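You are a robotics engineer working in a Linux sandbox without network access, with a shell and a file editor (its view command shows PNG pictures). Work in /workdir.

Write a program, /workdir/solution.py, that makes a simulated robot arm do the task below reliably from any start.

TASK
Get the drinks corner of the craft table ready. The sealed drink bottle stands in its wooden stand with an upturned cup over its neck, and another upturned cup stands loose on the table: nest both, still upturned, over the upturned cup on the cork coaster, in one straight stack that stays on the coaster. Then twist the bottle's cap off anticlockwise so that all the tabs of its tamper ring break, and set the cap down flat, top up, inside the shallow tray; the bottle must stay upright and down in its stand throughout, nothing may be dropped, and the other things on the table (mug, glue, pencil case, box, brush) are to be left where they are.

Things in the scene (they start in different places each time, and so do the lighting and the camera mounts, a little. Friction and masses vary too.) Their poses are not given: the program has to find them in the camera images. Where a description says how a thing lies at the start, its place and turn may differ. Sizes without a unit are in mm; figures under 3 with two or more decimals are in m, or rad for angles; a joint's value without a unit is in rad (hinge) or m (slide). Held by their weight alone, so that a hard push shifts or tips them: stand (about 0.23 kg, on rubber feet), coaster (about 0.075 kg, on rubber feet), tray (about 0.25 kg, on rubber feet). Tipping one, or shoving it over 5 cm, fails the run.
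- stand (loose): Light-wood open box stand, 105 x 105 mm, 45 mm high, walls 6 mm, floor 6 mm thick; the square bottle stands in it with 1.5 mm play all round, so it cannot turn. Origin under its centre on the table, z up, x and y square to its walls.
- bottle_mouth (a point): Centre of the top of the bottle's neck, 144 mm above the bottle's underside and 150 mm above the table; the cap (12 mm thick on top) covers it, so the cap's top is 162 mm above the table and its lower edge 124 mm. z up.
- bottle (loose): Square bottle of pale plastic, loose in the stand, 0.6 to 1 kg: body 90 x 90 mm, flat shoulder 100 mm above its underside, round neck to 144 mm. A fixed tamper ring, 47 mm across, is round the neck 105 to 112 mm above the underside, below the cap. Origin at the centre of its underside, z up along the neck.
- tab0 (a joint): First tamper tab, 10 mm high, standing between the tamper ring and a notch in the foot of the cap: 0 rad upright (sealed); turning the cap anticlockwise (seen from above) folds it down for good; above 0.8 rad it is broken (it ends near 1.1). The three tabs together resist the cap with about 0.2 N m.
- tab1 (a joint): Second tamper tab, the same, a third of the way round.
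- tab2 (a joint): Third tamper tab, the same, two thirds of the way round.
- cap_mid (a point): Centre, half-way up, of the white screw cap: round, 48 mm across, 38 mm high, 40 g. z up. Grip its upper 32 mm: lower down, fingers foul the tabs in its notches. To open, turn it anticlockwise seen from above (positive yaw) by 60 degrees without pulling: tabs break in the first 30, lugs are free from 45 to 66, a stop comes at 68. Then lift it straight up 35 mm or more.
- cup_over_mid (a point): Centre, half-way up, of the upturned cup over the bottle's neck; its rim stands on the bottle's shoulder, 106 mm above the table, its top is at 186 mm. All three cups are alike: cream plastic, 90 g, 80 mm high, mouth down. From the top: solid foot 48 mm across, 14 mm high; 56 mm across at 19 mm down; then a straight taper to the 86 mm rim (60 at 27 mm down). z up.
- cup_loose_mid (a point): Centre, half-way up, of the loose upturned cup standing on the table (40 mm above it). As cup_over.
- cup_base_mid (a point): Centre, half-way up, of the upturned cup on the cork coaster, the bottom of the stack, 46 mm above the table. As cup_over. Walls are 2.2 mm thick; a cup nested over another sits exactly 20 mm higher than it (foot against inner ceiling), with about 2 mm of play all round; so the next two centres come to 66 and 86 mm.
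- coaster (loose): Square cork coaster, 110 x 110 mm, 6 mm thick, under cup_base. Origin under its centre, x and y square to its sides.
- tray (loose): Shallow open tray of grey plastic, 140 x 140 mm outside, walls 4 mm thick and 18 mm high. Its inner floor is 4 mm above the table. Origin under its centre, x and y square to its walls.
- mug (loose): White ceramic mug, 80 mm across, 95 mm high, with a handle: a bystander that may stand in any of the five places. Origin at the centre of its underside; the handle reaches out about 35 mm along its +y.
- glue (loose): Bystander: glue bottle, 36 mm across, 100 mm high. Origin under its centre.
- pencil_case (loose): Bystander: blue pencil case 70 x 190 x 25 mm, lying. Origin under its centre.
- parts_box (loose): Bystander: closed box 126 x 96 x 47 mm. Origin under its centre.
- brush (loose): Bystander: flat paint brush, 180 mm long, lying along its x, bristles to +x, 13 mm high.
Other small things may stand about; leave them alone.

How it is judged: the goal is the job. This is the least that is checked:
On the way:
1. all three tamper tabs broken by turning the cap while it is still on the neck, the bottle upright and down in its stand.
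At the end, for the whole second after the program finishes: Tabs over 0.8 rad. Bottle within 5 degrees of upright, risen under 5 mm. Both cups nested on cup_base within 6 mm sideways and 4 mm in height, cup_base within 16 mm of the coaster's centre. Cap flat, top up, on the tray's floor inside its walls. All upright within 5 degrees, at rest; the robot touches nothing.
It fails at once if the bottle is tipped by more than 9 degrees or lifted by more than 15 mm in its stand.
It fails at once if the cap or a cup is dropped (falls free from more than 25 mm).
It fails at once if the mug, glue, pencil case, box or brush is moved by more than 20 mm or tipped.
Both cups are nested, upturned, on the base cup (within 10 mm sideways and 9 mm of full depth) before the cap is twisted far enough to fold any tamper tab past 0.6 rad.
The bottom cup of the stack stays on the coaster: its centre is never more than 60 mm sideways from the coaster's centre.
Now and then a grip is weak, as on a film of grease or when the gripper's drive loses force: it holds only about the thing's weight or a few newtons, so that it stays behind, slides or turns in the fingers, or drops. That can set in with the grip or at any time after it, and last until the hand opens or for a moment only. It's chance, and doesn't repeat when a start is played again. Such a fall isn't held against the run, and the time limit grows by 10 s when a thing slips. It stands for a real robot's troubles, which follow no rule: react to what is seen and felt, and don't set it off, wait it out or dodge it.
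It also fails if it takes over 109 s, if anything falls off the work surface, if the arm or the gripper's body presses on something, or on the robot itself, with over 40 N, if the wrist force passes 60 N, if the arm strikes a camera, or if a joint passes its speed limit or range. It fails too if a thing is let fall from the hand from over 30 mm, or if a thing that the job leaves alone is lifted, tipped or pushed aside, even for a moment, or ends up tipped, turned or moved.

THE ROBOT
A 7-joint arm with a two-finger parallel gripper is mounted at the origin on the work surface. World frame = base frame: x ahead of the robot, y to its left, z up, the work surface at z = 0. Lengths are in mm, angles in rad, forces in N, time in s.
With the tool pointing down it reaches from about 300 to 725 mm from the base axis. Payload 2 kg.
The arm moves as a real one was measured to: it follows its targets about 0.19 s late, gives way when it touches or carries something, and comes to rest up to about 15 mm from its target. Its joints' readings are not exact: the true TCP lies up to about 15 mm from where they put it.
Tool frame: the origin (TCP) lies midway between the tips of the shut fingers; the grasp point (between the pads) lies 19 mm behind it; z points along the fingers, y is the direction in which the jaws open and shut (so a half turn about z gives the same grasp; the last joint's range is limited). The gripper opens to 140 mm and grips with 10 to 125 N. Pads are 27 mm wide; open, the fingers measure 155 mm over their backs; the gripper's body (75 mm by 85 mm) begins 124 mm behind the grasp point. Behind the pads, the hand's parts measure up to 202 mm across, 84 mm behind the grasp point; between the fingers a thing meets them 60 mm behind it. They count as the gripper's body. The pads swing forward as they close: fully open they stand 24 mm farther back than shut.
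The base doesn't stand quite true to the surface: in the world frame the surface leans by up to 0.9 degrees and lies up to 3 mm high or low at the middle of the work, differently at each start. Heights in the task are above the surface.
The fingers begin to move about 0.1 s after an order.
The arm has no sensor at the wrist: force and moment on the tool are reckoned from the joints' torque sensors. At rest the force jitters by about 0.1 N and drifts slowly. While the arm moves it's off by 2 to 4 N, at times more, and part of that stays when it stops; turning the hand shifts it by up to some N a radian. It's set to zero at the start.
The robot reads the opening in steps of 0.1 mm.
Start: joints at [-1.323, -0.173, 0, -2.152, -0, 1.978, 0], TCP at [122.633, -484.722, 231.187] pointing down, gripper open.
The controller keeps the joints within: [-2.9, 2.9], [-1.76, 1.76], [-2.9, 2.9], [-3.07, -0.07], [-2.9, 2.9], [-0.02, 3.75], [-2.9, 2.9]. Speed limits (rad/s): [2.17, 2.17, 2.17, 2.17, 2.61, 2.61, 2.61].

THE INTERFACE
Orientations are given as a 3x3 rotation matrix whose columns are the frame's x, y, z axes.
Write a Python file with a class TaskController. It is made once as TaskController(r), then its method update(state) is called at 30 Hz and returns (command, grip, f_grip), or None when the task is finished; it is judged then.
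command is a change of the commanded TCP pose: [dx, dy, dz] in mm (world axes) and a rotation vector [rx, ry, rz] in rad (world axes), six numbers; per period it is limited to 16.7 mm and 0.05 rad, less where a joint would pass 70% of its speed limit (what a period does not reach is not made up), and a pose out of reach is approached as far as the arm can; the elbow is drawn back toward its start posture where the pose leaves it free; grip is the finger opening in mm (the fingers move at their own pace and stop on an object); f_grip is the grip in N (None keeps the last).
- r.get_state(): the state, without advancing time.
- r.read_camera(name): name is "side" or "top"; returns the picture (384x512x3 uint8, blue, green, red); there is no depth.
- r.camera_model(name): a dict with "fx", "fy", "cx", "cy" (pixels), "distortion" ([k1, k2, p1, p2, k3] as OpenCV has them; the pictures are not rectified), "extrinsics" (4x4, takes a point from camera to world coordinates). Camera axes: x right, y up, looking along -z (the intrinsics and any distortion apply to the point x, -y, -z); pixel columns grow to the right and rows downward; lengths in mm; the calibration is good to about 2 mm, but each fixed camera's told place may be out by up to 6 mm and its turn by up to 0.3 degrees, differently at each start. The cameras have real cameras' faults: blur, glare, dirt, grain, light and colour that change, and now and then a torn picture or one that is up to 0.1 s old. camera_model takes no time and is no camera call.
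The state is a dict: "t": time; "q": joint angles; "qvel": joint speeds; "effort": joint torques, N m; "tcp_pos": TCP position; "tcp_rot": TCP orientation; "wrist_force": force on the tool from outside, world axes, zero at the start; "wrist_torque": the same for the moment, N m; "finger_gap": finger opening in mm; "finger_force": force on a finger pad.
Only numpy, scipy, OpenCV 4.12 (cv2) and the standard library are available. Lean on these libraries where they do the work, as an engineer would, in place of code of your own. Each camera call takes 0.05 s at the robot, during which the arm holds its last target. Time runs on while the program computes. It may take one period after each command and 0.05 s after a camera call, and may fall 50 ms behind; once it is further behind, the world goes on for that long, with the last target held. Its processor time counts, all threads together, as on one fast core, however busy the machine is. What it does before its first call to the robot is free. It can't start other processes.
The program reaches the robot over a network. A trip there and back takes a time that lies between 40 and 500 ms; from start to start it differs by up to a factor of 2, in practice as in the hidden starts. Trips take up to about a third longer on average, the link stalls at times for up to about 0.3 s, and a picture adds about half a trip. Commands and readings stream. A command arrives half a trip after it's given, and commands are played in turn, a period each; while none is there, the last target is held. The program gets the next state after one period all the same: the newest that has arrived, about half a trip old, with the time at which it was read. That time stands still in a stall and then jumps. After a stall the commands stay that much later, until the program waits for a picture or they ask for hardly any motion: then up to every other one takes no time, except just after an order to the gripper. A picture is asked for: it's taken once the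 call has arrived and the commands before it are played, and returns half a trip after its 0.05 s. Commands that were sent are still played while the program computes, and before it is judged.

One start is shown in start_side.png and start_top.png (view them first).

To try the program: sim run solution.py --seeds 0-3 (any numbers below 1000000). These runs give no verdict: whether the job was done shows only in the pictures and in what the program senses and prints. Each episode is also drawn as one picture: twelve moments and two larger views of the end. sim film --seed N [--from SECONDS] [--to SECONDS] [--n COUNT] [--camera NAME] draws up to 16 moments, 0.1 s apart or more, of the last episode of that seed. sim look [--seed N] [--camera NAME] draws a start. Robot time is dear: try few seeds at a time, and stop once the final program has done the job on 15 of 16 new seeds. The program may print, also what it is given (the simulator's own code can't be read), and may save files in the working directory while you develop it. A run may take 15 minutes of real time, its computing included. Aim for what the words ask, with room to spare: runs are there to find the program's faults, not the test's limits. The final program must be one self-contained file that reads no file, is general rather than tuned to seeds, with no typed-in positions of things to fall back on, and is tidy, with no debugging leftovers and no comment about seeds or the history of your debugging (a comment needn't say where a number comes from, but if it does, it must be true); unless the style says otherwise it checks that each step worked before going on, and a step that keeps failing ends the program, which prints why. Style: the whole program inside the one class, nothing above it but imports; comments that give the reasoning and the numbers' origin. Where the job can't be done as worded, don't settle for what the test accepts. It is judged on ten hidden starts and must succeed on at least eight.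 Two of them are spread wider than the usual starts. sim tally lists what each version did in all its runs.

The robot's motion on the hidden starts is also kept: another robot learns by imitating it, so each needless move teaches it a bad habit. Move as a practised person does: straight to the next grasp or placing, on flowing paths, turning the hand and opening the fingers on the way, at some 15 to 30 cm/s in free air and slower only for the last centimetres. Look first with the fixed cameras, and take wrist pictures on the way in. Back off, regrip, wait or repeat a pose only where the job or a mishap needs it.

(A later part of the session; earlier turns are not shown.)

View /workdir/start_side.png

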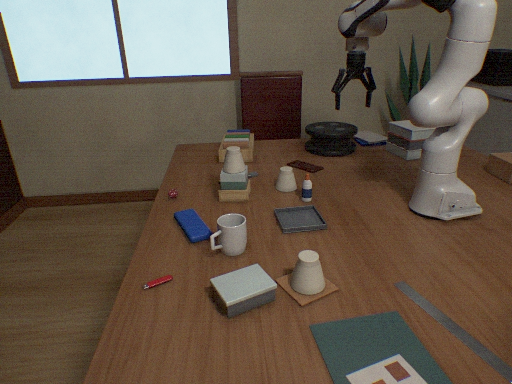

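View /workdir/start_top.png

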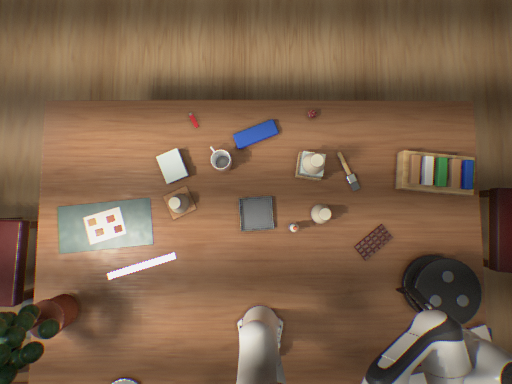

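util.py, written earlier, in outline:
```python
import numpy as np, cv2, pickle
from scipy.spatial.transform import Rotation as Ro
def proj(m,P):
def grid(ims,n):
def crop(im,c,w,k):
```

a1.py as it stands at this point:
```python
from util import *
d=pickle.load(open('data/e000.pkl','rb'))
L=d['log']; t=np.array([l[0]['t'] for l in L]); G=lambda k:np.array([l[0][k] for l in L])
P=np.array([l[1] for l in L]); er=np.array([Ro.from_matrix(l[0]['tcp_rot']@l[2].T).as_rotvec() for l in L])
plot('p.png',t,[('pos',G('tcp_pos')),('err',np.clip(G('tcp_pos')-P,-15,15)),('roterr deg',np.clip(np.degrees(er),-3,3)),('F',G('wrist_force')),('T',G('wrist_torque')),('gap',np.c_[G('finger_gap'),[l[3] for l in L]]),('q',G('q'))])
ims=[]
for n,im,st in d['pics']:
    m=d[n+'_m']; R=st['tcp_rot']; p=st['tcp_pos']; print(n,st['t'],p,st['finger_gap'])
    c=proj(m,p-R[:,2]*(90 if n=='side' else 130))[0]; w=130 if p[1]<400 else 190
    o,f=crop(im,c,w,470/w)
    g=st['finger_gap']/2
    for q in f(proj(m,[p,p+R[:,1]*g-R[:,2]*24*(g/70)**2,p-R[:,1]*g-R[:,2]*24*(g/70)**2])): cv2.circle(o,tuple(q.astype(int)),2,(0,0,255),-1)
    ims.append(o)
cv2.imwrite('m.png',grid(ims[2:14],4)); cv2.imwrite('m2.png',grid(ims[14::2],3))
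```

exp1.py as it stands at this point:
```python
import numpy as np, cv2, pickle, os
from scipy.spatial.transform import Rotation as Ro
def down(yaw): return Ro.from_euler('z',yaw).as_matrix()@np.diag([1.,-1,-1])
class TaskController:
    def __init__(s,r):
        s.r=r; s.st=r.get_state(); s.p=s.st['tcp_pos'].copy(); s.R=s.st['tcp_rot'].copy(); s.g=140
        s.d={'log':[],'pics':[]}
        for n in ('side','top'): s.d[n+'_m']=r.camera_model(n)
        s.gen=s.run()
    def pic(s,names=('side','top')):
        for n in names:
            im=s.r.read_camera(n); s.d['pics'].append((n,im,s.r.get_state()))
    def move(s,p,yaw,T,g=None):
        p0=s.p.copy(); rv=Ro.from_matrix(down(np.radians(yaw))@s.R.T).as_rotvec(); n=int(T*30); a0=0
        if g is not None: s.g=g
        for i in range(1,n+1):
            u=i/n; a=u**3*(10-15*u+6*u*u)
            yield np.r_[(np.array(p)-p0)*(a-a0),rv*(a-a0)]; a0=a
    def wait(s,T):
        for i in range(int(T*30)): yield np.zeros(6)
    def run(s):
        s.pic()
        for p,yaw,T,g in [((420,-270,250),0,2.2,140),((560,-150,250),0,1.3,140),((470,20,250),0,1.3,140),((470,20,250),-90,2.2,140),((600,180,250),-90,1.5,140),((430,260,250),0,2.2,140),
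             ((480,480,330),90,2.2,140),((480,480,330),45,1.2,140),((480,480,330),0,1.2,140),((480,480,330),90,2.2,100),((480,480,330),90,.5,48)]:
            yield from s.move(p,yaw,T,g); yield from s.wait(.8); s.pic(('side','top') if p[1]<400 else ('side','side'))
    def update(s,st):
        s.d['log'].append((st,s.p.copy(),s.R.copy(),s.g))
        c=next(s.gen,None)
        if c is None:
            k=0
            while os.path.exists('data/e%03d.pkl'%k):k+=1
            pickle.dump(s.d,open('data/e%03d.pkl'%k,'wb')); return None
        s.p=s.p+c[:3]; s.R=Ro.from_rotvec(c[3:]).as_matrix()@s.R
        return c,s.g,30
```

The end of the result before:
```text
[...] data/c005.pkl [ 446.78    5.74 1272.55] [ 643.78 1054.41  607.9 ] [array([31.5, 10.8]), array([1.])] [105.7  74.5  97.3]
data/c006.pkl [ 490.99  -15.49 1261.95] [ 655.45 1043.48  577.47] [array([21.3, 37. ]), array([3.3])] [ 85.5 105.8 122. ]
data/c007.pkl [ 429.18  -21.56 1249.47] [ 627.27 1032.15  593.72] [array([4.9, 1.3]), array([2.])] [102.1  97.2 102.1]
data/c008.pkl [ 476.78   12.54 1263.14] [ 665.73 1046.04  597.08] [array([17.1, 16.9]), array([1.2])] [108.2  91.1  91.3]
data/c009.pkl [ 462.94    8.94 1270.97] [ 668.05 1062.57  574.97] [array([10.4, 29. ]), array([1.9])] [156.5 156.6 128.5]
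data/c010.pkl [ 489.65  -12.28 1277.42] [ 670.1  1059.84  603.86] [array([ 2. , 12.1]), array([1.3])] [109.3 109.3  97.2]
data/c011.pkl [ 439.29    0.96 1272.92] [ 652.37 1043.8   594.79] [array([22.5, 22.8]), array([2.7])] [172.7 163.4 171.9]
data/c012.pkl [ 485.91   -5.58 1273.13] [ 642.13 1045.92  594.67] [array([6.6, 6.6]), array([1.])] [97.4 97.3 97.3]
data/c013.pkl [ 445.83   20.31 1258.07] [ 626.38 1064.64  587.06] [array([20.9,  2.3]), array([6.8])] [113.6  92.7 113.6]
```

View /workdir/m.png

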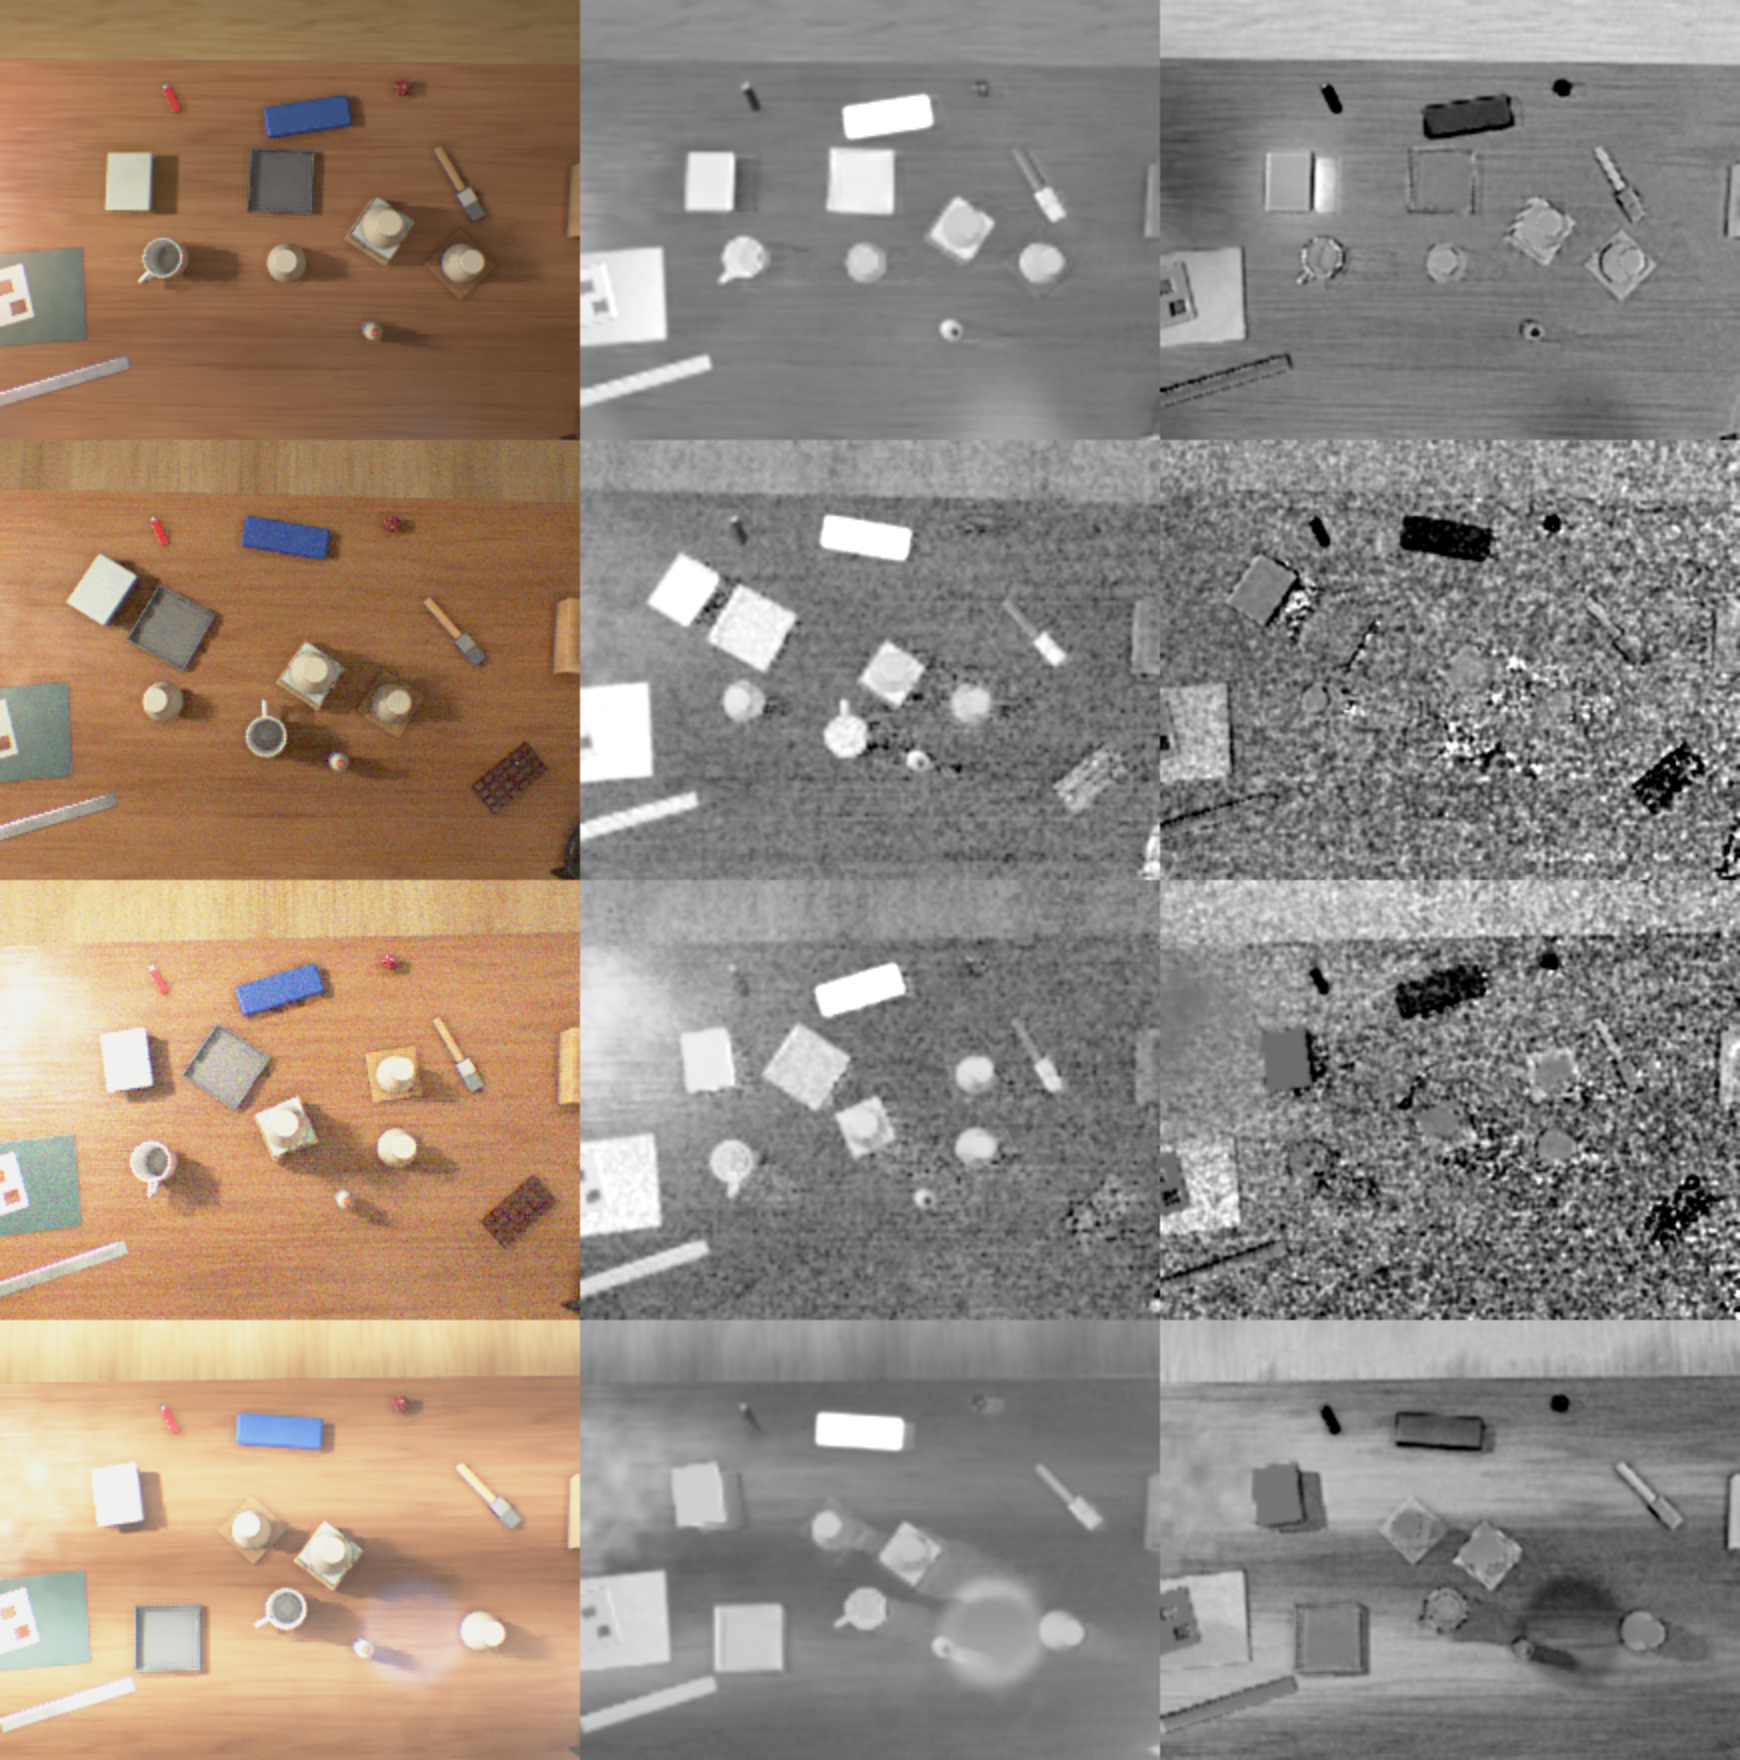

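```bash
cd /workdir; cat > vis.py <<'E'
from util import *
def Kof(m): return np.array([[m['fx'],0,m['cx']],[0,m['fy'],m['cy']],[0,0,1]])
def und(m,im):
    mx,my=cv2.initUndistortRectifyMap(Kof(m),np.array(m['distortion']),None,Kof(m),(512,384),cv2.CV_32FC1)
    return cv2.remap(im.astype(np.float32),mx,my,cv2.INTER_CUBIC,borderMode=cv2.BORDER_REPLICATE).clip(0,255)
def pin(m,P):
    E=m['extrinsics']; c=(np.asarray(P,float)-E[:3,3])@E[:3,:3]*[1,-1,-1]
    return c[...,:2]/c[...,2:]*[m['fx'],m['fy']]+[m['cx'],m['cy']]
def hull(p): return p[cv2.convexHull(p.astype(np.float32),returnPoints=False)[:,0]]
def edges(h):
    e=np.roll(h,-1,0)-h; l=np.linalg.norm(e,axis=1)+1e-9
    return e,l,np.c_[e[:,1],-e[:,0]]/l[:,None]
def outline(m,parts,covers=()):
    H=[hull(pin(m,p)) for p in list(parts)+list(covers)]; E=[edges(h) for h in H]; P=[];N=[];I=[]
    for i in range(len(parts)):
        e,l,n=E[i]; c=np.r_[0,np.cumsum(l)]; s=np.arange(.5,c[-1],1.); k=np.searchsorted(c,s)-1
        P.append(H[i][k]+e[k]*((s-c[k])/l[k])[:,None]); N.append(n[k]); I.append(np.full(len(k),i))
    P,N,I=map(np.concatenate,(P,N,I)); keep=np.ones(len(P),bool)
    for i,(h,(e,l,n)) in enumerate(zip(H,E)):
        keep&=(I==i)|(((P+N*.7)@n.T-(h*n).sum(1)).max(1)>0)
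    return P[keep],N[keep]
def grad(f,g0,s=.7):
    f=cv2.GaussianBlur(f,(0,0),s); g=np.dstack([cv2.Sobel(f,cv2.CV_32F,1,0),cv2.Sobel(f,cv2.CV_32F,0,1)])/8
    return g/(np.linalg.norm(g,axis=2,keepdims=True)+g0)
def scores(G,P,N,S):
    v=cv2.remap(G,(S[:,None]+P).astype(np.float32),None,cv2.INTER_LINEAR)
    return -v.reshape(len(S),-1)@N.astype(np.float32).ravel()/len(P)
def match(G,P,N,r):
    b=np.zeros(2)
    for st,n in((1,r),(.25,3),(1/16,3)):
        S=b+st*np.mgrid[-n:n+1,-n:n+1].reshape(2,-1).T; s=scores(G,P,N,S); b=S[s.argmax()]
    return b,s.max()
A=np.linspace(0,2*np.pi,24,endpoint=False)
def rings(*rz): return np.vstack([np.c_[r*np.cos(A),r*np.sin(A),np.full(24,z)] for r,z in rz])
E
cat > hm.py <<'E'
from vis import *
P0=dict(iy=12.7,iz=-171.6,oy=30.6,oz=-178.1,ky=18.2,kz=26,wi=17,ri=6,wo=13.5,ro=6,wp=13.5,tp=7.5,br=37.5,bz0=-240,bz1=-188,py=42,pz=-172,ey=20,ez=-143,pw=16,back=12,bl=35)
def hand(gap,p):
    s=(gap/2-5)/100; c=np.sqrt(1-s*s); L=100*np.array([s,c]); tip=100*(c-1)
    I=np.array([p['iy'],p['iz']]);O=np.array([p['oy'],p['oz']]);K=O+[c*p['ky']+s*p['kz'],-s*p['ky']+c*p['kz']]
    circ=np.c_[np.cos(A[::3]),np.sin(A[::3])]
    bar=lambda a,b,r:np.vstack([a+r*circ,b+r*circ])
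    rect=lambda y0,y1,z0,z1:np.array([[y0,z0],[y1,z0],[y1,z1],[y0,z1]])
    prof=[(rect(gap/2,gap/2+p['tp'],tip-66,tip),p['wp']),(rect(gap/2+5,gap/2+p['back'],tip-70,tip-p['bl']),8),(bar(I,I+L,p['ri']),p['wi']),(bar(K,O+L,p['ro']),p['wo']),(bar(I+L,O+L,5),p['wo'])]
    ext=lambda q,w:np.vstack([np.c_[np.full(len(q),x),q] for x in(-w,w)])
    parts=[ext(q*[k,1],w) for q,w in prof for k in(1,-1)]
    parts.append(ext(np.array([[k*y,z] for k in(1,-1) for y,z in((34,-190),(p['py'],p['pz']),(p['ey'],p['ez']))]),p['pw']))
    parts.append(rings((p['br'],p['bz0']),(p['br'],p['bz1'])))
    return parts
if __name__=='__main__':
    d=pickle.load(open('data/e000.pkl','rb')); m=d['side_m']
    D=[(und(m,im),st) for n,im,st in d['pics'] if n=='side']
    G=[grad(-np.sqrt(im.mean(2)),.6) for im,st in D]
    from scipy.optimize import minimize
    def ev(p,offs,idx):
        out=[]
        for i in idx:
            st=D[i][1]; R=Ro.from_rotvec(offs[i][3:]/100).as_matrix()@st['tcp_rot']
            P,N=outline(m,[q@R.T+st['tcp_pos']+offs[i][:3] for q in hand(st['finger_gap'],p)])
            out.append((P,N,scores(G[i],P,N,np.zeros((1,2)))[0]))
        return out
    p=dict(P0); idx=[4,5,6,7,9,11,13,15]; offs={i:np.array([-10.,0,-8,0,0,0]) for i in idx}
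    for it in range(3):
        for i in idx:
            def f(x): o=dict(offs); o[i]=np.array([x[0],0,x[1],0,x[2],x[3]]); return -ev(p,o,[i])[0][2]
            x0=offs[i][[0,2,4,5]]; x=minimize(f,x0,method='Nelder-Mead',options=dict(initial_simplex=x0+np.vstack([np.zeros(4),np.eye(4)*1.5]),xatol=.05,fatol=1e-3)).x; offs[i]=np.array([x[0],0,x[1],0,x[2],x[3]])
        for k in p:
            vs=p[k]+np.arange(-3,3.1,.5); sc=[sum(o[2] for o in ev({**p,k:v},offs,idx)) for v in vs]; p[k]=vs[np.argmax(sc)]
        print({k:round(float(v),1) for k,v in p.items()},max(sc)/len(idx))
    ims=[]
    for i,(P,N,s) in zip(idx,ev(p,offs,idx)):
        print(i,offs[i],s); w=150 if i>6 else 110; o,f=crop(((D[i][0]/255)**.6*255).astype(np.uint8),(P.max(0)+P.min(0))/2,w,480/w)
        for q in f(P): cv2.circle(o,tuple(np.round(q).astype(int)),1,(0,255,0),-1)
        ims.append(o)
    cv2.imwrite('m.png',grid(ims,4))
E
time python3 hm.py
```

View /workdir/m.png

```text
{'iy': 12.7, 'iz': -170.1, 'oy': 28.6, 'oz': -178.6, 'ky': 18.7, 'kz': 23.0, 'wi': 15.5, 'ri': 5.5, 'wo': 12.5, 'ro': 5.0, 'wp': 12.0, 'tp': 7.0, 'br': 36.0, 'bz0': -240.5, 'bz1': -188.0, 'py': 39.0, 'pz': -175.0, 'ey': 17.5, 'ez': -145.0, 'pw': 17.0, 'back': 12.0, 'bl': 34.0} 0.5218352
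{'iy': 12.7, 'iz': -170.1, 'oy': 28.6, 'oz': -178.6, 'ky': 19.7, 'kz': 21.0, 'wi': 15.5, 'ri': 5.5, 'wo': 12.5, 'ro': 5.0, 'wp': 12.0, 'tp': 6.5, 'br': 36.0, 'bz0': -240.5, 'bz1': -189.0, 'py': 39.0, 'pz': -175.5, 'ey': 18.5, 'ez': -145.0, 'pw': 16.0, 'back': 12.0, 'bl': 34.0} 0.5394324
{'iy': 12.7, 'iz': -170.1, 'oy': 28.6, 'oz': -178.1, 'ky': 20.2, 'kz': 21.0, 'wi': 15.5, 'ri': 5.5, 'wo': 12.5, 'ro': 5.0, 'wp': 12.0, 'tp': 6.5, 'br': 36.0, 'bz0': -241.0, 'bz1': -189.5, 'py': 39.0, 'pz': -175.5, 'ey': 18.5, 'ez': -145.0, 'pw': 16.0, 'back': 11.5, 'bl': 34.0} 0.54148155
4 [ -8.99   0.    -7.54   0.     2.78 -12.36] 0.46985784
5 [-8.75  0.   -7.1   0.    3.24 -3.88] 0.5498732
6 [-9.95  0.   -5.18  0.    2.72 -1.73] 0.45786107
7 [-10.59   0.    -7.7    0.     3.71  -3.01] 0.6005197
9 [-8.97  0.   -8.18  0.    2.66  1.05] 0.5121993
11 [-9.76  0.   -8.29  0.    3.03 -1.18] 0.5270796
13 [-10.22   0.    -7.73   0.     3.39  -4.82] 0.6108681
15 [-9.76  0.   -7.62  0.    3.48 -6.3 ] 0.60359377

real	0m15.252s
user	0m15.810s
sys	0m0.100s
```

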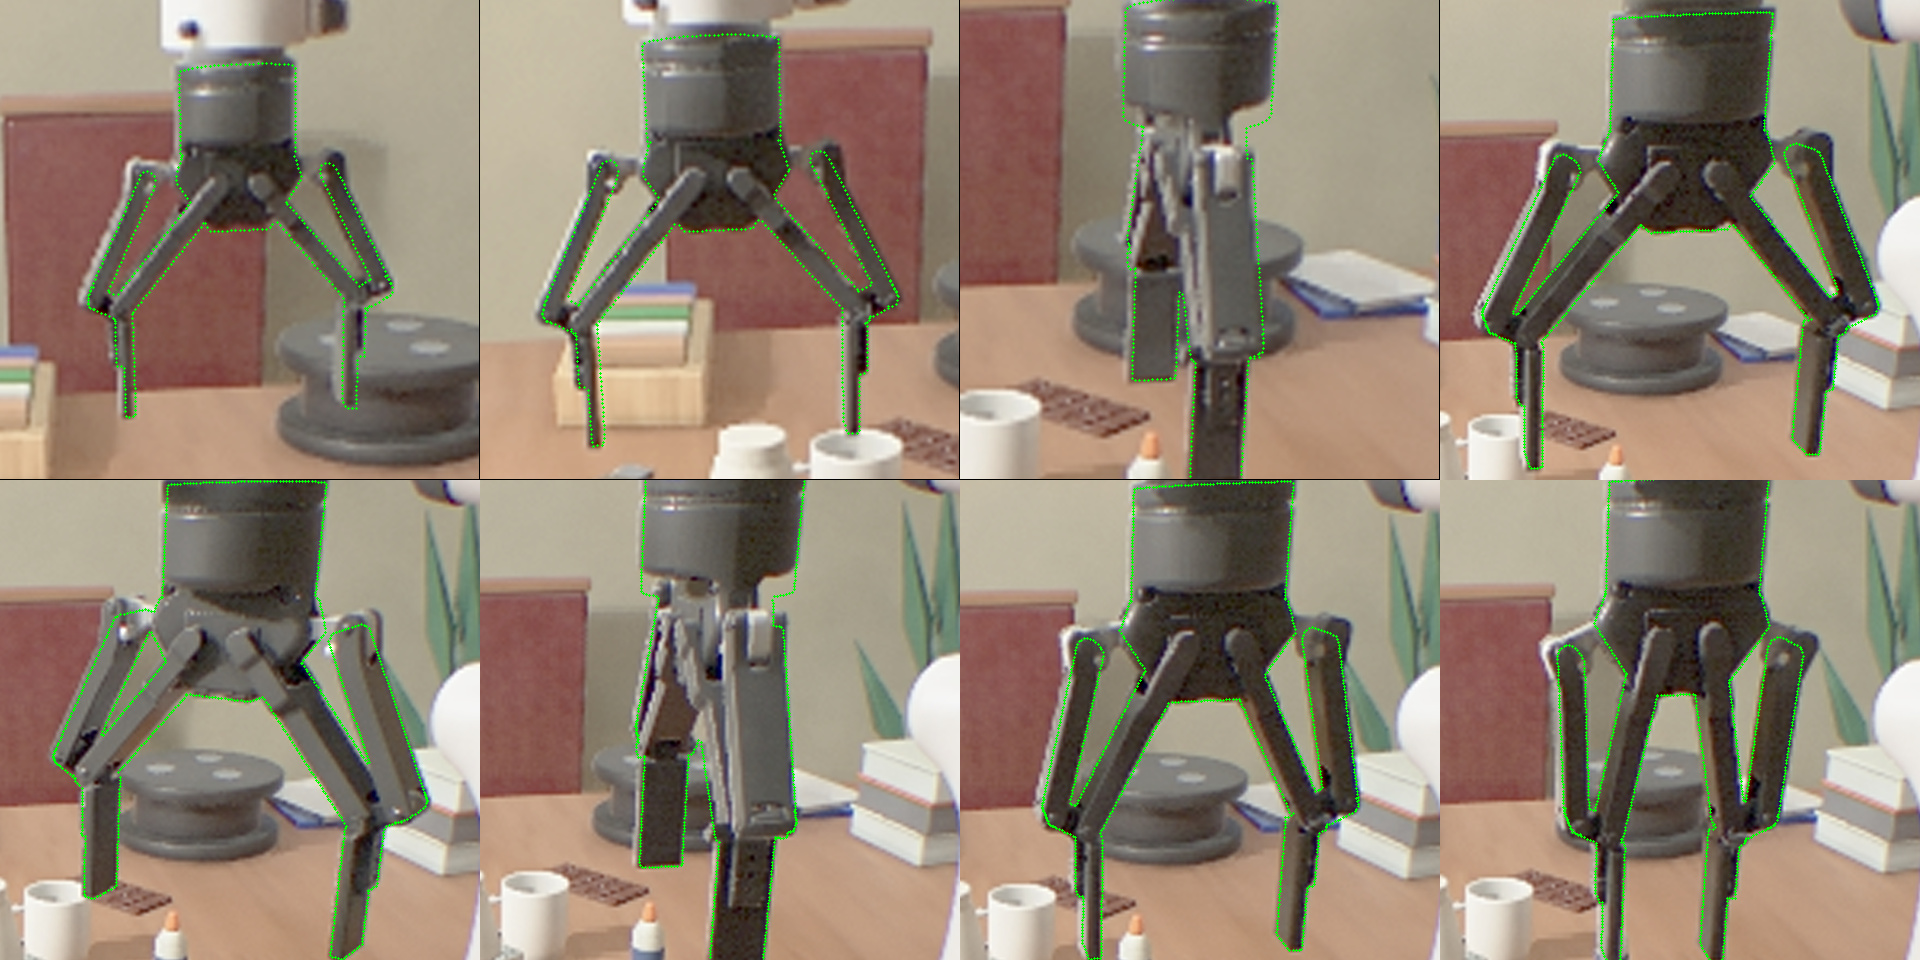

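```bash
cd /workdir; cat > kin.py <<'E'
from vis import *
DH=[(0,333,0),(0,0,-90),(0,316,90),(82.5,0,90),(-82.5,384,-90),(0,0,90),(88,0,90)]
def fk(q):
    T=np.eye(4); out=[]
    for (a,d,al),t in zip(DH,q):
        ca,sa,c,s=np.cos(np.radians(al)),np.sin(np.radians(al)),np.cos(t),np.sin(t)
        T=T@np.array([[c,-s,0,a],[s*ca,c*ca,-sa,-d*sa],[s*sa,c*sa,ca,d*ca],[0,0,0,1]]); out.append(T)
    return out
E
cat > a3.py <<'E'
from kin import *; from hm import hand
import glob
from scipy.optimize import minimize
p={'iy': 12.7, 'iz': -170.1, 'oy': 28.6, 'oz': -178.1, 'ky': 20.2, 'kz': 21.0, 'wi': 15.5, 'ri': 5.5, 'wo': 12.5, 'ro': 5.0, 'wp': 12.0, 'tp': 6.5, 'br': 36.0, 'bz0': -241.0, 'bz1': -189.5, 'py': 39.0, 'pz': -175.5, 'ey': 18.5, 'ez': -145.0, 'pw': 16.0, 'back': 11.5, 'bl': 34.0}
d=pickle.load(open('data/e000.pkl','rb'))
for n,im,st in d['pics'][:14:2]:
    T=fk(st['q'])[-1]; print(T[:3,:3].T@(st['tcp_pos']-T[:3,3]),Ro.from_matrix(T[:3,:3].T@st['tcp_rot']).as_rotvec())
ims=[]
for n,im,st in d['pics'][3:14:2]:
    m=d['top_m']; im=und(m,im); G=grad(-np.sqrt(im.mean(2)),.6); best=[]
    for r in np.arange(28,40,.5):
        P,N=outline(m,[rings((r,-440))@st['tcp_rot'].T+st['tcp_pos']]); b,s=match(G,P,N,14); best.append((s,r,b,P))
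    s,r,b,P=max(best,key=lambda a:a[0]); print(st['tcp_pos'],s,r,b)
    o,f=crop(im.astype(np.uint8),P.mean(0),100,4.5)
    for q in f(P+b): cv2.circle(o,tuple(np.round(q).astype(int)),1,(0,255,0),-1)
    P,N=outline(m,[q@st['tcp_rot'].T+st['tcp_pos'] for q in hand(140,p)])
    for q in f(P): cv2.circle(o,tuple(np.round(q).astype(int)),1,(0,0,255),-1)
    ims.append(o)
for f in sorted(glob.glob('data/c*.pkl')):
    d=pickle.load(open(f,'rb')); m=d['side_m']; st=d['state']; im=und(m,np.mean(d['side'],0)); G=grad(-np.sqrt(im.mean(2)),.6); best=[]
    for a in np.arange(-4,4.1,.25):
        R=Ro.from_rotvec([0,np.radians(a),0]).as_matrix()@st['tcp_rot']
        P,N=outline(m,[q@R.T+st['tcp_pos'] for q in hand(140,p)]); b,s=match(G,P,N,8); best.append((s,a,b*4.2,P+b))
    s,a,b,P=max(best,key=lambda a:a[0]); print(f,round(s,2),a,b)
    if len(ims)<12:
        o,f=crop(im.astype(np.uint8),P.mean(0),100,4.5)
        for q in f(P): cv2.circle(o,tuple(np.round(q).astype(int)),1,(0,255,0),-1)
        ims.append(o)
cv2.imwrite('m.png',grid(ims,4))
E
python3 a3.py
```

View /workdir/m.png

```text
[  0.    -0.   350.87] [ 0.  0. -0.]
[  0.    -0.   350.87] [ 0.  0. -0.]
[  0.    -0.   350.87] [ 0.  0. -0.]
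[  0.    -0.   350.87] [ 0.  0. -0.]
[ -0.    -0.   350.87] [ 0. -0. -0.]
[ -0.     0.   350.87] [-0. -0.  0.]
[ -0.    -0.   350.87] [ 0. -0. -0.]
[ 419.94 -269.61  246.2 ] 0.6561034 31.5 [-7.5   1.19]
[ 559.66 -147.9   246.34] 0.694827 31.0 [-5.25  3.56]
[469.62  17.86 249.01] 0.71897733 32.5 [-1.88  1.94]
[469.18  20.51 249.13] 0.7084434 32.5 [-1.94  1.94]
[598.06 179.41 246.14] 0.6168913 31.0 [1.12 4.12]
[432.   256.25 247.98] 0.66716343 31.0 [2.56 1.5 ]
data/c000.pkl 0.65 -0.25 [-5.51  9.19]
data/c001.pkl 0.64 0.0 [-2.1   3.94]
data/c002.pkl 0.61 -0.25 [-6.04  7.61]
data/c003.pkl 0.12 -2.0 [19.95  0.26]
data/c004.pkl 0.27 0.25 [-2.36 11.55]
data/c005.pkl 0.65 -0.5 [-7.09 11.03]
data/c006.pkl 0.45 -1.75 [-1.84  6.56]
data/c007.pkl 0.65 -0.75 [-7.35  6.04]
data/c008.pkl 0.61 -0.5 [-0.79 -2.36]
data/c009.pkl 0.63 0.0 [-12.08  15.49]
data/c010.pkl 0.08 -2.25 [16.54 11.55]
data/c011.pkl 0.64 -0.25 [-12.6    3.15]
data/c012.pkl 0.64 -0.25 [-4.46 -0.26]
data/c013.pkl 0.67 0.25 [-7.35  1.58]
```

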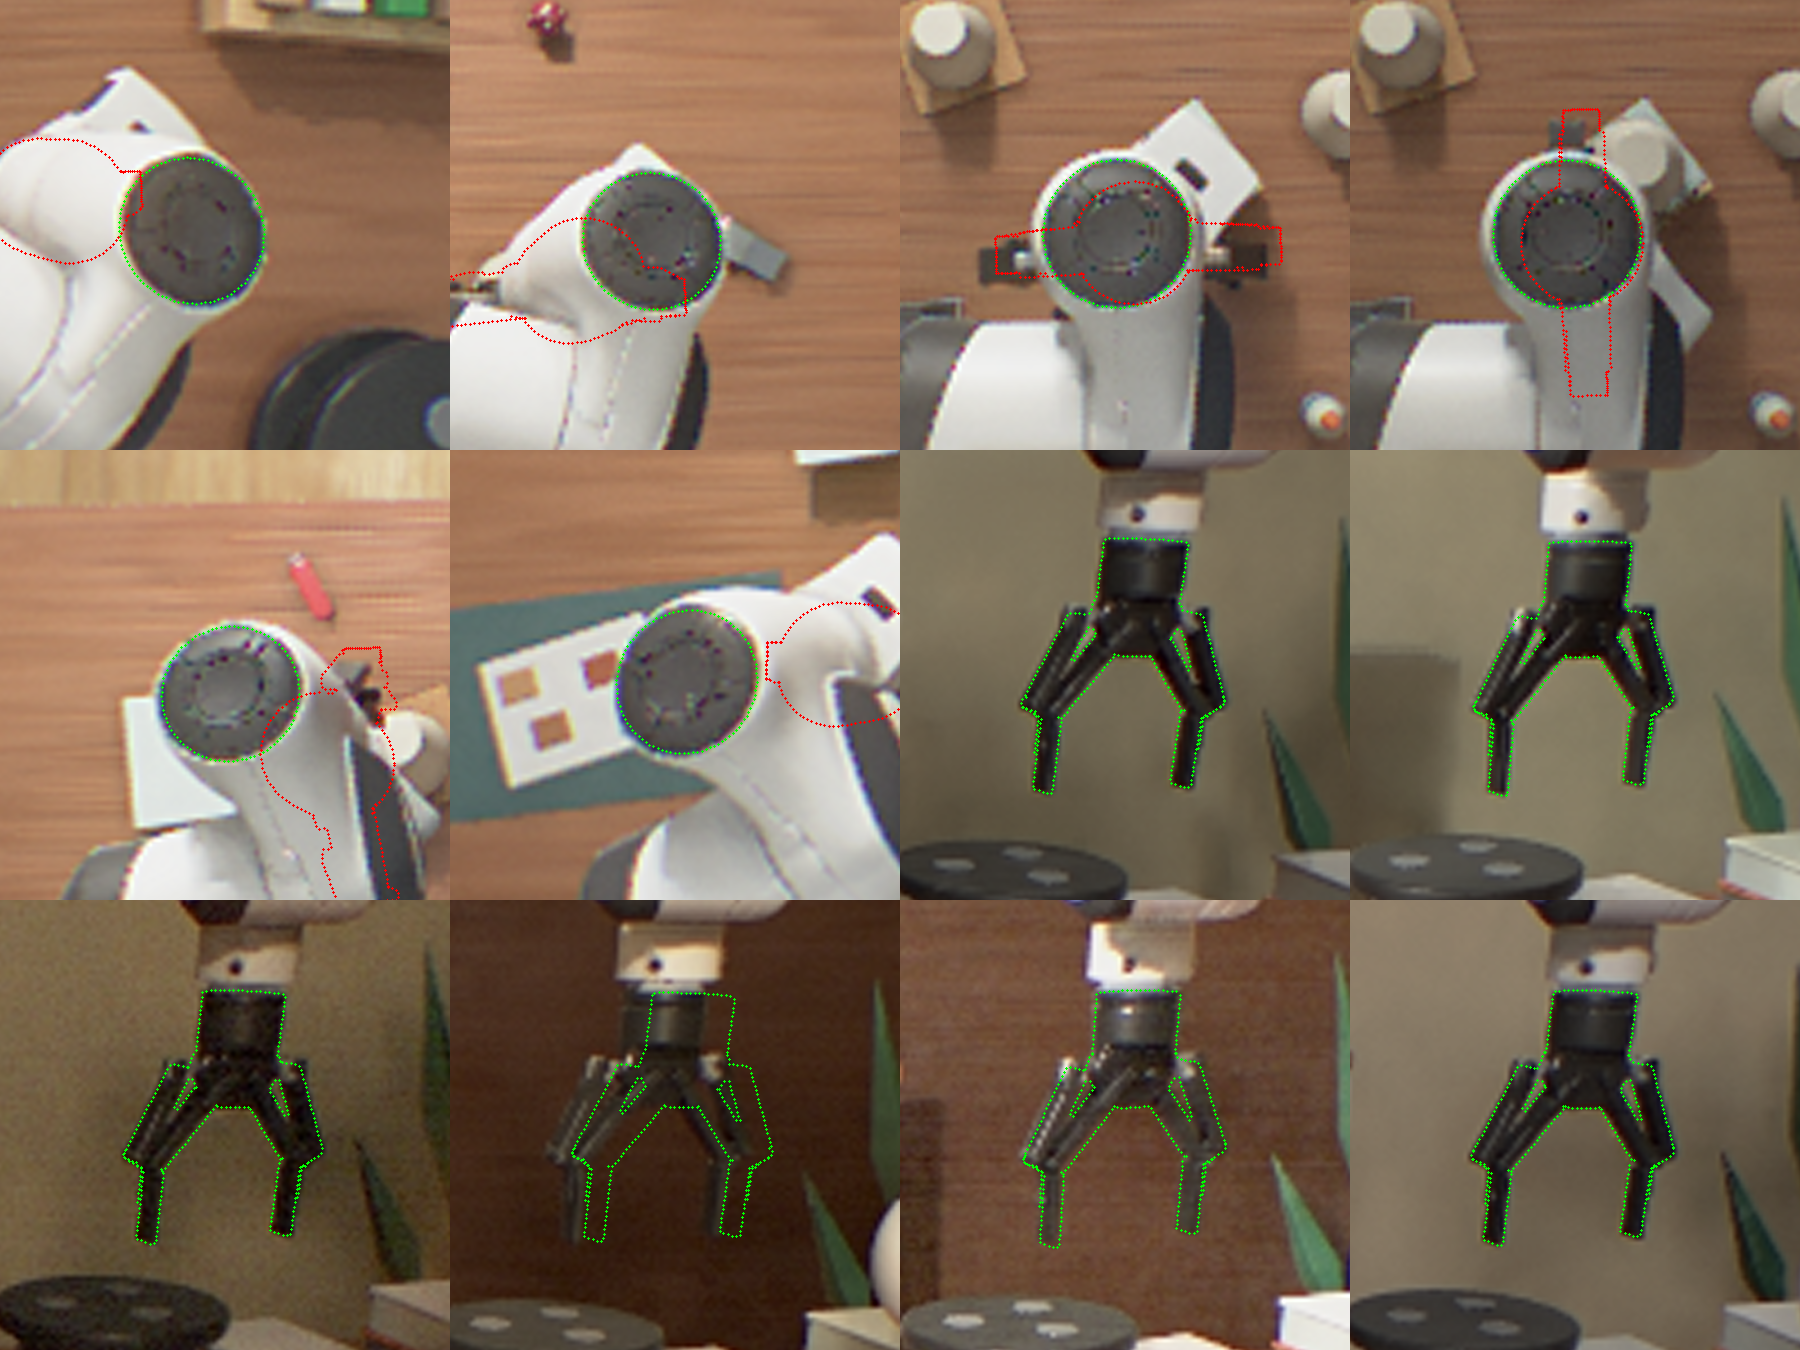

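```bash
cd /workdir; python3 - <<'E'
s=open('exp1.py').read()
a=s.index("        for p,yaw,T,g in"); b=s.index("    def update")
s=s[:a]+'''        for p,yaw,T,g in [((430,-270,240),-90,1.8,100),((610,-120,240),-90,1.3,100),((470,20,240),0,1.9,140),((600,200,240),-90,1.9,100),((420,270,240),-90,1.3,100)]:
            yield from s.move(p,yaw,T,g); yield from s.wait(.3); s.pic(('top','side'))
'''+s[b:]
open('exp2.py','w').write(s)
E
sim run exp2.py --seeds 3-5 | grep -v peaks
cat > a4.py <<'E'
from kin import *; from hm import hand
import glob
from scipy.optimize import least_squares
p={'iy': 12.7, 'iz': -170.1, 'oy': 28.6, 'oz': -178.1, 'ky': 20.2, 'kz': 21.0, 'wi': 15.5, 'ri': 5.5, 'wo': 12.5, 'ro': 5.0, 'wp': 12.0, 'tp': 6.5, 'br': 36.0, 'bz0': -241.0, 'bz1': -189.5, 'py': 39.0, 'pz': -175.5, 'ey': 18.5, 'ez': -145.0, 'pw': 16.0, 'back': 11.5, 'bl': 34.0}
def tool(q):
    T=fk(q)[-1]; return T[:3,:3],T[:3,3]+350.87*T[:3,2]
def cam(m,e):
    E=m['extrinsics'].copy(); E[:3,3]+=e[:3]; E[:3,:3]=Ro.from_rotvec(e[3:]).as_matrix()@E[:3,:3]; return {**m,'extrinsics':E}
D=[pickle.load(open(f,'rb')) for f in sorted(glob.glob('data/e*.pkl'))]; n=len(D)
x=np.zeros(8+19*n); x[7]=-425; x[4]=.015; x[5]=-.025
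pics=[]
for k,d in enumerate(D):
    for nm,im,st in d['pics']:
        if nm=='top' and st['t']<1: continue
        m=d[nm+'_m']; im=np.sqrt(und(m,im))
        pics.append((k,nm,m,st,grad(-im.mean(2),.6) if nm=='top' else grad(-(im[...,2]-.5*im[...,0]),.3)))
def st8(x,k,nm,m,st):
    e=x[8+19*k:27+19*k]; return cam(m,e[7:13] if nm=='side' else e[13:]),*tool(st['q']+x[:7]+e[:7])
for it in range(4):
    obs=[]
    for k,nm,m,st,G in pics:
        c,R,t=st8(x,k,nm,m,st); W=lambda ps:[q@R.T+t for q in ps]; h=hand(st['finger_gap'],p)
        gs=[([rings((32.5,x[7]))],[],None)] if nm=='top' else [(h[:10],h[10:],-75),(h[10:],h[:10],-205)]
        for a,b,z in gs:
            P,N=outline(c,W(a),W(b)); sh,s=match(G,P,N,10 if it==0 else 4)
            obs.append((k,nm,m,st,z,pin(c,t+R[:,2]*(z or x[7]))+sh,s))
    def res(x):
        r=[]
        for k,nm,m,st,z,uv,s in obs:
            c,R,t=st8(x,k,nm,m,st); r.append((uv-pin(c,t+R[:,2]*(z or x[7])))/.2)
        return np.r_[np.ravel(r),x[:7]/.02,x[8:]/np.tile(np.r_[[.004]*7,[3]*3,[.0025]*3,[3]*3,[.0025]*3],n)]
    x=least_squares(res,x,x_scale='jac',loss='soft_l1',f_scale=2,max_nfev=8).x
r=res(x)
for i,o in enumerate(obs): print(o[0],o[1],o[3]['tcp_pos'].round(),o[4],round(o[6],2),r[2*i:2*i+2]*.2)
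print(x[:7]*1000,x[7])
for k in range(n):
    e=x[8+19*k:27+19*k]; print(e[:7]*1000,e[7:10],e[10:13]*1000,e[13:16],e[16:]*1000); q=D[k]['pics'][6][2]['q']; print('   tcp err',tool(q+x[:7]+e[:7])[1]-tool(q)[1])
E
time python3 a4.py
```

```text
seed 3: ran (14.27 s)
seed 4: ran (14.37 s)
seed 5: ran (13.94 s)
seed 3 drawn, picture: /workdir/pics/film_18_3.png
seed 4 drawn, picture: /workdir/pics/film_18_4.png
seed 5 drawn, picture: /workdir/pics/film_18_5.png
3 run
0 side [ 123. -485.  230.] -75 0.69 [0.08 0.25]
0 side [ 123. -485.  230.] -205 0.69 [-0.25 -0.31]
0 side [ 420. -270.  246.] -75 0.61 [0.18 0.99]
0 side [ 420. -270.  246.] -205 0.63 [ 0.42 -0.99]
0 top [ 420. -270.  246.] None 0.66 [-0.13  0.26]
0 side [ 560. -148.  246.] -75 0.64 [-0.12  0.89]
0 side [ 560. -148.  246.] -205 0.65 [-0.07 -1.67]
0 top [ 560. -148.  246.] None 0.7 [-0.1 -0.2]
0 side [470.  18. 249.] -75 0.61 [-0.22  0.65]
0 side [470.  18. 249.] -205 0.65 [-0.11 -1.56]
0 top [470.  18. 249.] None 0.66 [0.1 0. ]
0 side [469.  20. 249.] -75 0.59 [0.28 0.58]
0 side [469.  20. 249.] -205 0.61 [ 0.02 -1.01]
0 top [469.  21. 249.] None 0.66 [ 0.13 -0.05]
0 side [598. 179. 246.] -75 0.7 [-0.41  0.62]
0 side [598. 179. 246.] -205 0.65 [ 0.2  -0.87]
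0 top [598. 179. 246.] None 0.62 [-0.08 -0.31]
0 side [432. 256. 248.] -75 0.45 [-0.01  0.53]
0 side [432. 256. 248.] -205 0.56 [ 0.14 -0.98]
0 top [432. 256. 248.] None 0.67 [0.05 0.39]
0 side [480. 478. 327.] -75 0.64 [ 0.19 -0.36]
0 side [480. 478. 327.] -205 0.59 [-0.1   0.05]
0 side [480. 478. 327.] -75 0.64 [-0.06 -0.35]
0 side [480. 478. 327.] -205 0.58 [-0.16  0.05]
0 side [484. 475. 327.] -75 0.56 [-0.32 -0.2 ]
0 side [484. 475. 327.] -205 0.61 [0.15 0.27]
0 side [484. 475. 327.] -75 0.55 [-0.32 -0.2 ]
0 side [484. 475. 327.] -205 0.62 [0.15 0.27]
0 side [483. 475. 327.] -75 0.57 [0.14 0.12]
0 side [483. 475. 327.] -205 0.43 [0.15 0.4 ]
0 side [483. 475. 327.] -75 0.57 [ 0.14 -0.01]
0 side [483. 475. 327.] -205 0.43 [0.21 0.4 ]
0 side [479. 479. 327.] -75 0.62 [ 0.21 -0.08]
0 side [479. 479. 327.] -205 0.61 [0.16 0.01]
0 side [479. 479. 327.] -75 0.63 [-0.23 -0.08]
0 side [479. 479. 327.] -205 0.59 [-0.28 -0.18]
0 side [481. 477. 327.] -75 0.58 [0.16 0.01]
0 side [481. 477. 327.] -205 0.62 [-0.22 -0.09]
0 side [481. 477. 327.] -75 0.57 [0.03 0.32]
0 side [481. 477. 327.] -205 0.61 [-0.22 -0.03]
1 side [ 123. -484.  230.] -75 0.47 [-0.39  0.1 ]
1 side [ 123. -484.  230.] -205 0.6 [ 0.25 -0.25]
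1 top [ 429. -270.  236.] None 0.63 [-0.11 -0.06]
1 side [ 429. -269.  236.] -75 0.49 [0.1 0.2]
1 side [ 429. -269.  236.] -205 0.63 [ 0.11 -0.03]
1 top [ 608. -119.  236.] None 0.66 [-0.1  -0.09]
1 side [ 608. -119.  236.] -75 0.45 [0.19 0.26]
1 side [ 608. -119.  236.] -205 0.55 [-0.08 -0.22]
1 top [470.  16. 238.] None 0.71 [ 0.32 -0.  ]
1 side [470.  17. 238.] -75 0.33 [-0.91  1.54]
1 side [470.  17. 238.] -205 0.56 [ 0.35 -2.88]
1 top [597. 198. 236.] None 0.62 [ 0.43 -0.07]
1 side [597. 198. 236.] -75 0.52 [0.14 0.01]
1 side [597. 198. 236.] -205 0.52 [-0.07  0.83]
1 top [421. 263. 238.] None 0.61 [-0.52  0.24]
1 side [421. 263. 238.] -75 0.29 [-0.05 -0.02]
1 side [421. 263. 238.] -205 0.48 [-0.1  -0.77]
2 side [ 123. -485.  230.] -75 0.64 [-0.16 -0.08]
2 side [ 123. -485.  230.] -205 0.68 [ 0.16 -0.93]
2 top [ 429. -270.  236.] None 0.65 [-0.15  0.03]
2 side [ 430. -269.  236.] -75 0.51 [-0.15  0.76]
2 side [ 430. -269.  236.] -205 0.65 [-0.01  0.56]
2 top [ 608. -118.  236.] None 0.7 [-0.13 -0.01]
2 side [ 608. -119.  236.] -75 0.52 [-0.1   0.19]
2 side [ 608. -119.  236.] -205 0.51 [-0.06  0.27]
2 top [470.  16. 238.] None 0.69 [ 0.3 -0.1]
2 side [470.  17. 238.] -75 0.32 [0.35 0.01]
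2 side [470.  17. 238.] -205 0.51 [ 0.37 -1.92]
2 top [597. 198. 236.] None 0.65 [ 0.58 -0.09]
2 side [597. 198. 236.] -75 0.56 [-0.08  0.74]
2 side [597. 198. 236.] -205 0.41 [ 0.14 -0.81]
2 top [421. 263. 238.] None 0.58 [-0.43  0.2 ]
2 side [421. 263. 238.] -75 0.36 [-0.36 -0.71]
2 side [421. 263. 238.] -205 0.5 [-0.02  0.2 ]
3 side [ 123. -485.  230.] -75 0.54 [-0.09  0.01]
3 side [ 123. -485.  230.] -205 0.64 [-0.07 -0.24]
3 top [ 429. -270.  236.] None 0.63 [-0.16  0.05]
3 side [ 429. -269.  236.] -75 0.52 [0.3  0.22]
3 side [ 429. -269.  236.] -205 0.65 [-0.01  0.34]
3 top [ 608. -119.  236.] None 0.67 [-0.07  0.1 ]
3 side [ 608. -119.  236.] -75 0.61 [0.06 0.08]
3 side [ 608. -119.  236.] -205 0.63 [0.08 0.37]
3 top [470.  16. 238.] None 0.69 [ 0.37 -0.19]
3 side [470.  17. 238.] -75 0.65 [-0.25  0.02]
3 side [470.  17. 238.] -205 0.59 [-0.1  -1.93]
3 top [596. 199. 236.] None 0.62 [ 0.19 -0.15]
3 side [597. 198. 236.] -75 0.66 [-0.19  0.23]
3 side [597. 198. 236.] -205 0.64 [ 0.06 -1.  ]
3 top [421. 263. 238.] None 0.62 [-0.24  0.18]
3 side [421. 263. 238.] -75 0.45 [ 0.08 -0.43]
3 side [421. 263. 238.] -205 0.56 [0.13 0.42]
[-4.55 11.21  6.81  0.27 22.54 -6.27  0.  ] -418.7167080499631
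[-2.09  5.29  2.49 -3.13  1.48 -3.13 -0.  ] [-1.89 -1.69 -4.49] [4.97 2.46 3.2 ] [ 7.81 -3.54 -2.68] [-3.93 -0.97 -1.02]
   tcp err [-5.99  8.33 -9.75]
[-0.11  0.01 -0.39  4.73  0.77  1.65 -0.  ] [-0.69 -3.13 -2.16] [-0.7  -8.57  2.84] [ 0.23  1.8  -2.09] [-2.56 -0.96 -2.55]
   tcp err [-0.66  7.84 -3.37]
[ 0.5  -3.21 -1.43 -2.25 -1.9   0.97 -0.  ] [-0.57  1.21 -2.58] [-4.38 -8.05 -0.49] [ 0.71 -2.63  3.48] [-2.83 -2.38  1.24]
   tcp err [-3.54  6.6  -5.16]
[-0.96 -3.34  1.43  0.98  1.05  0.47 -0.  ] [ 2.98  0.51 -4.07] [-6.61 -2.53 -0.9 ] [0.46 1.09 2.65] [-3.94 -0.95  3.07]
   tcp err [-2.37  8.13 -3.71]

real	0m12.760s
user	0m19.878s
sys	0m0.136s
```

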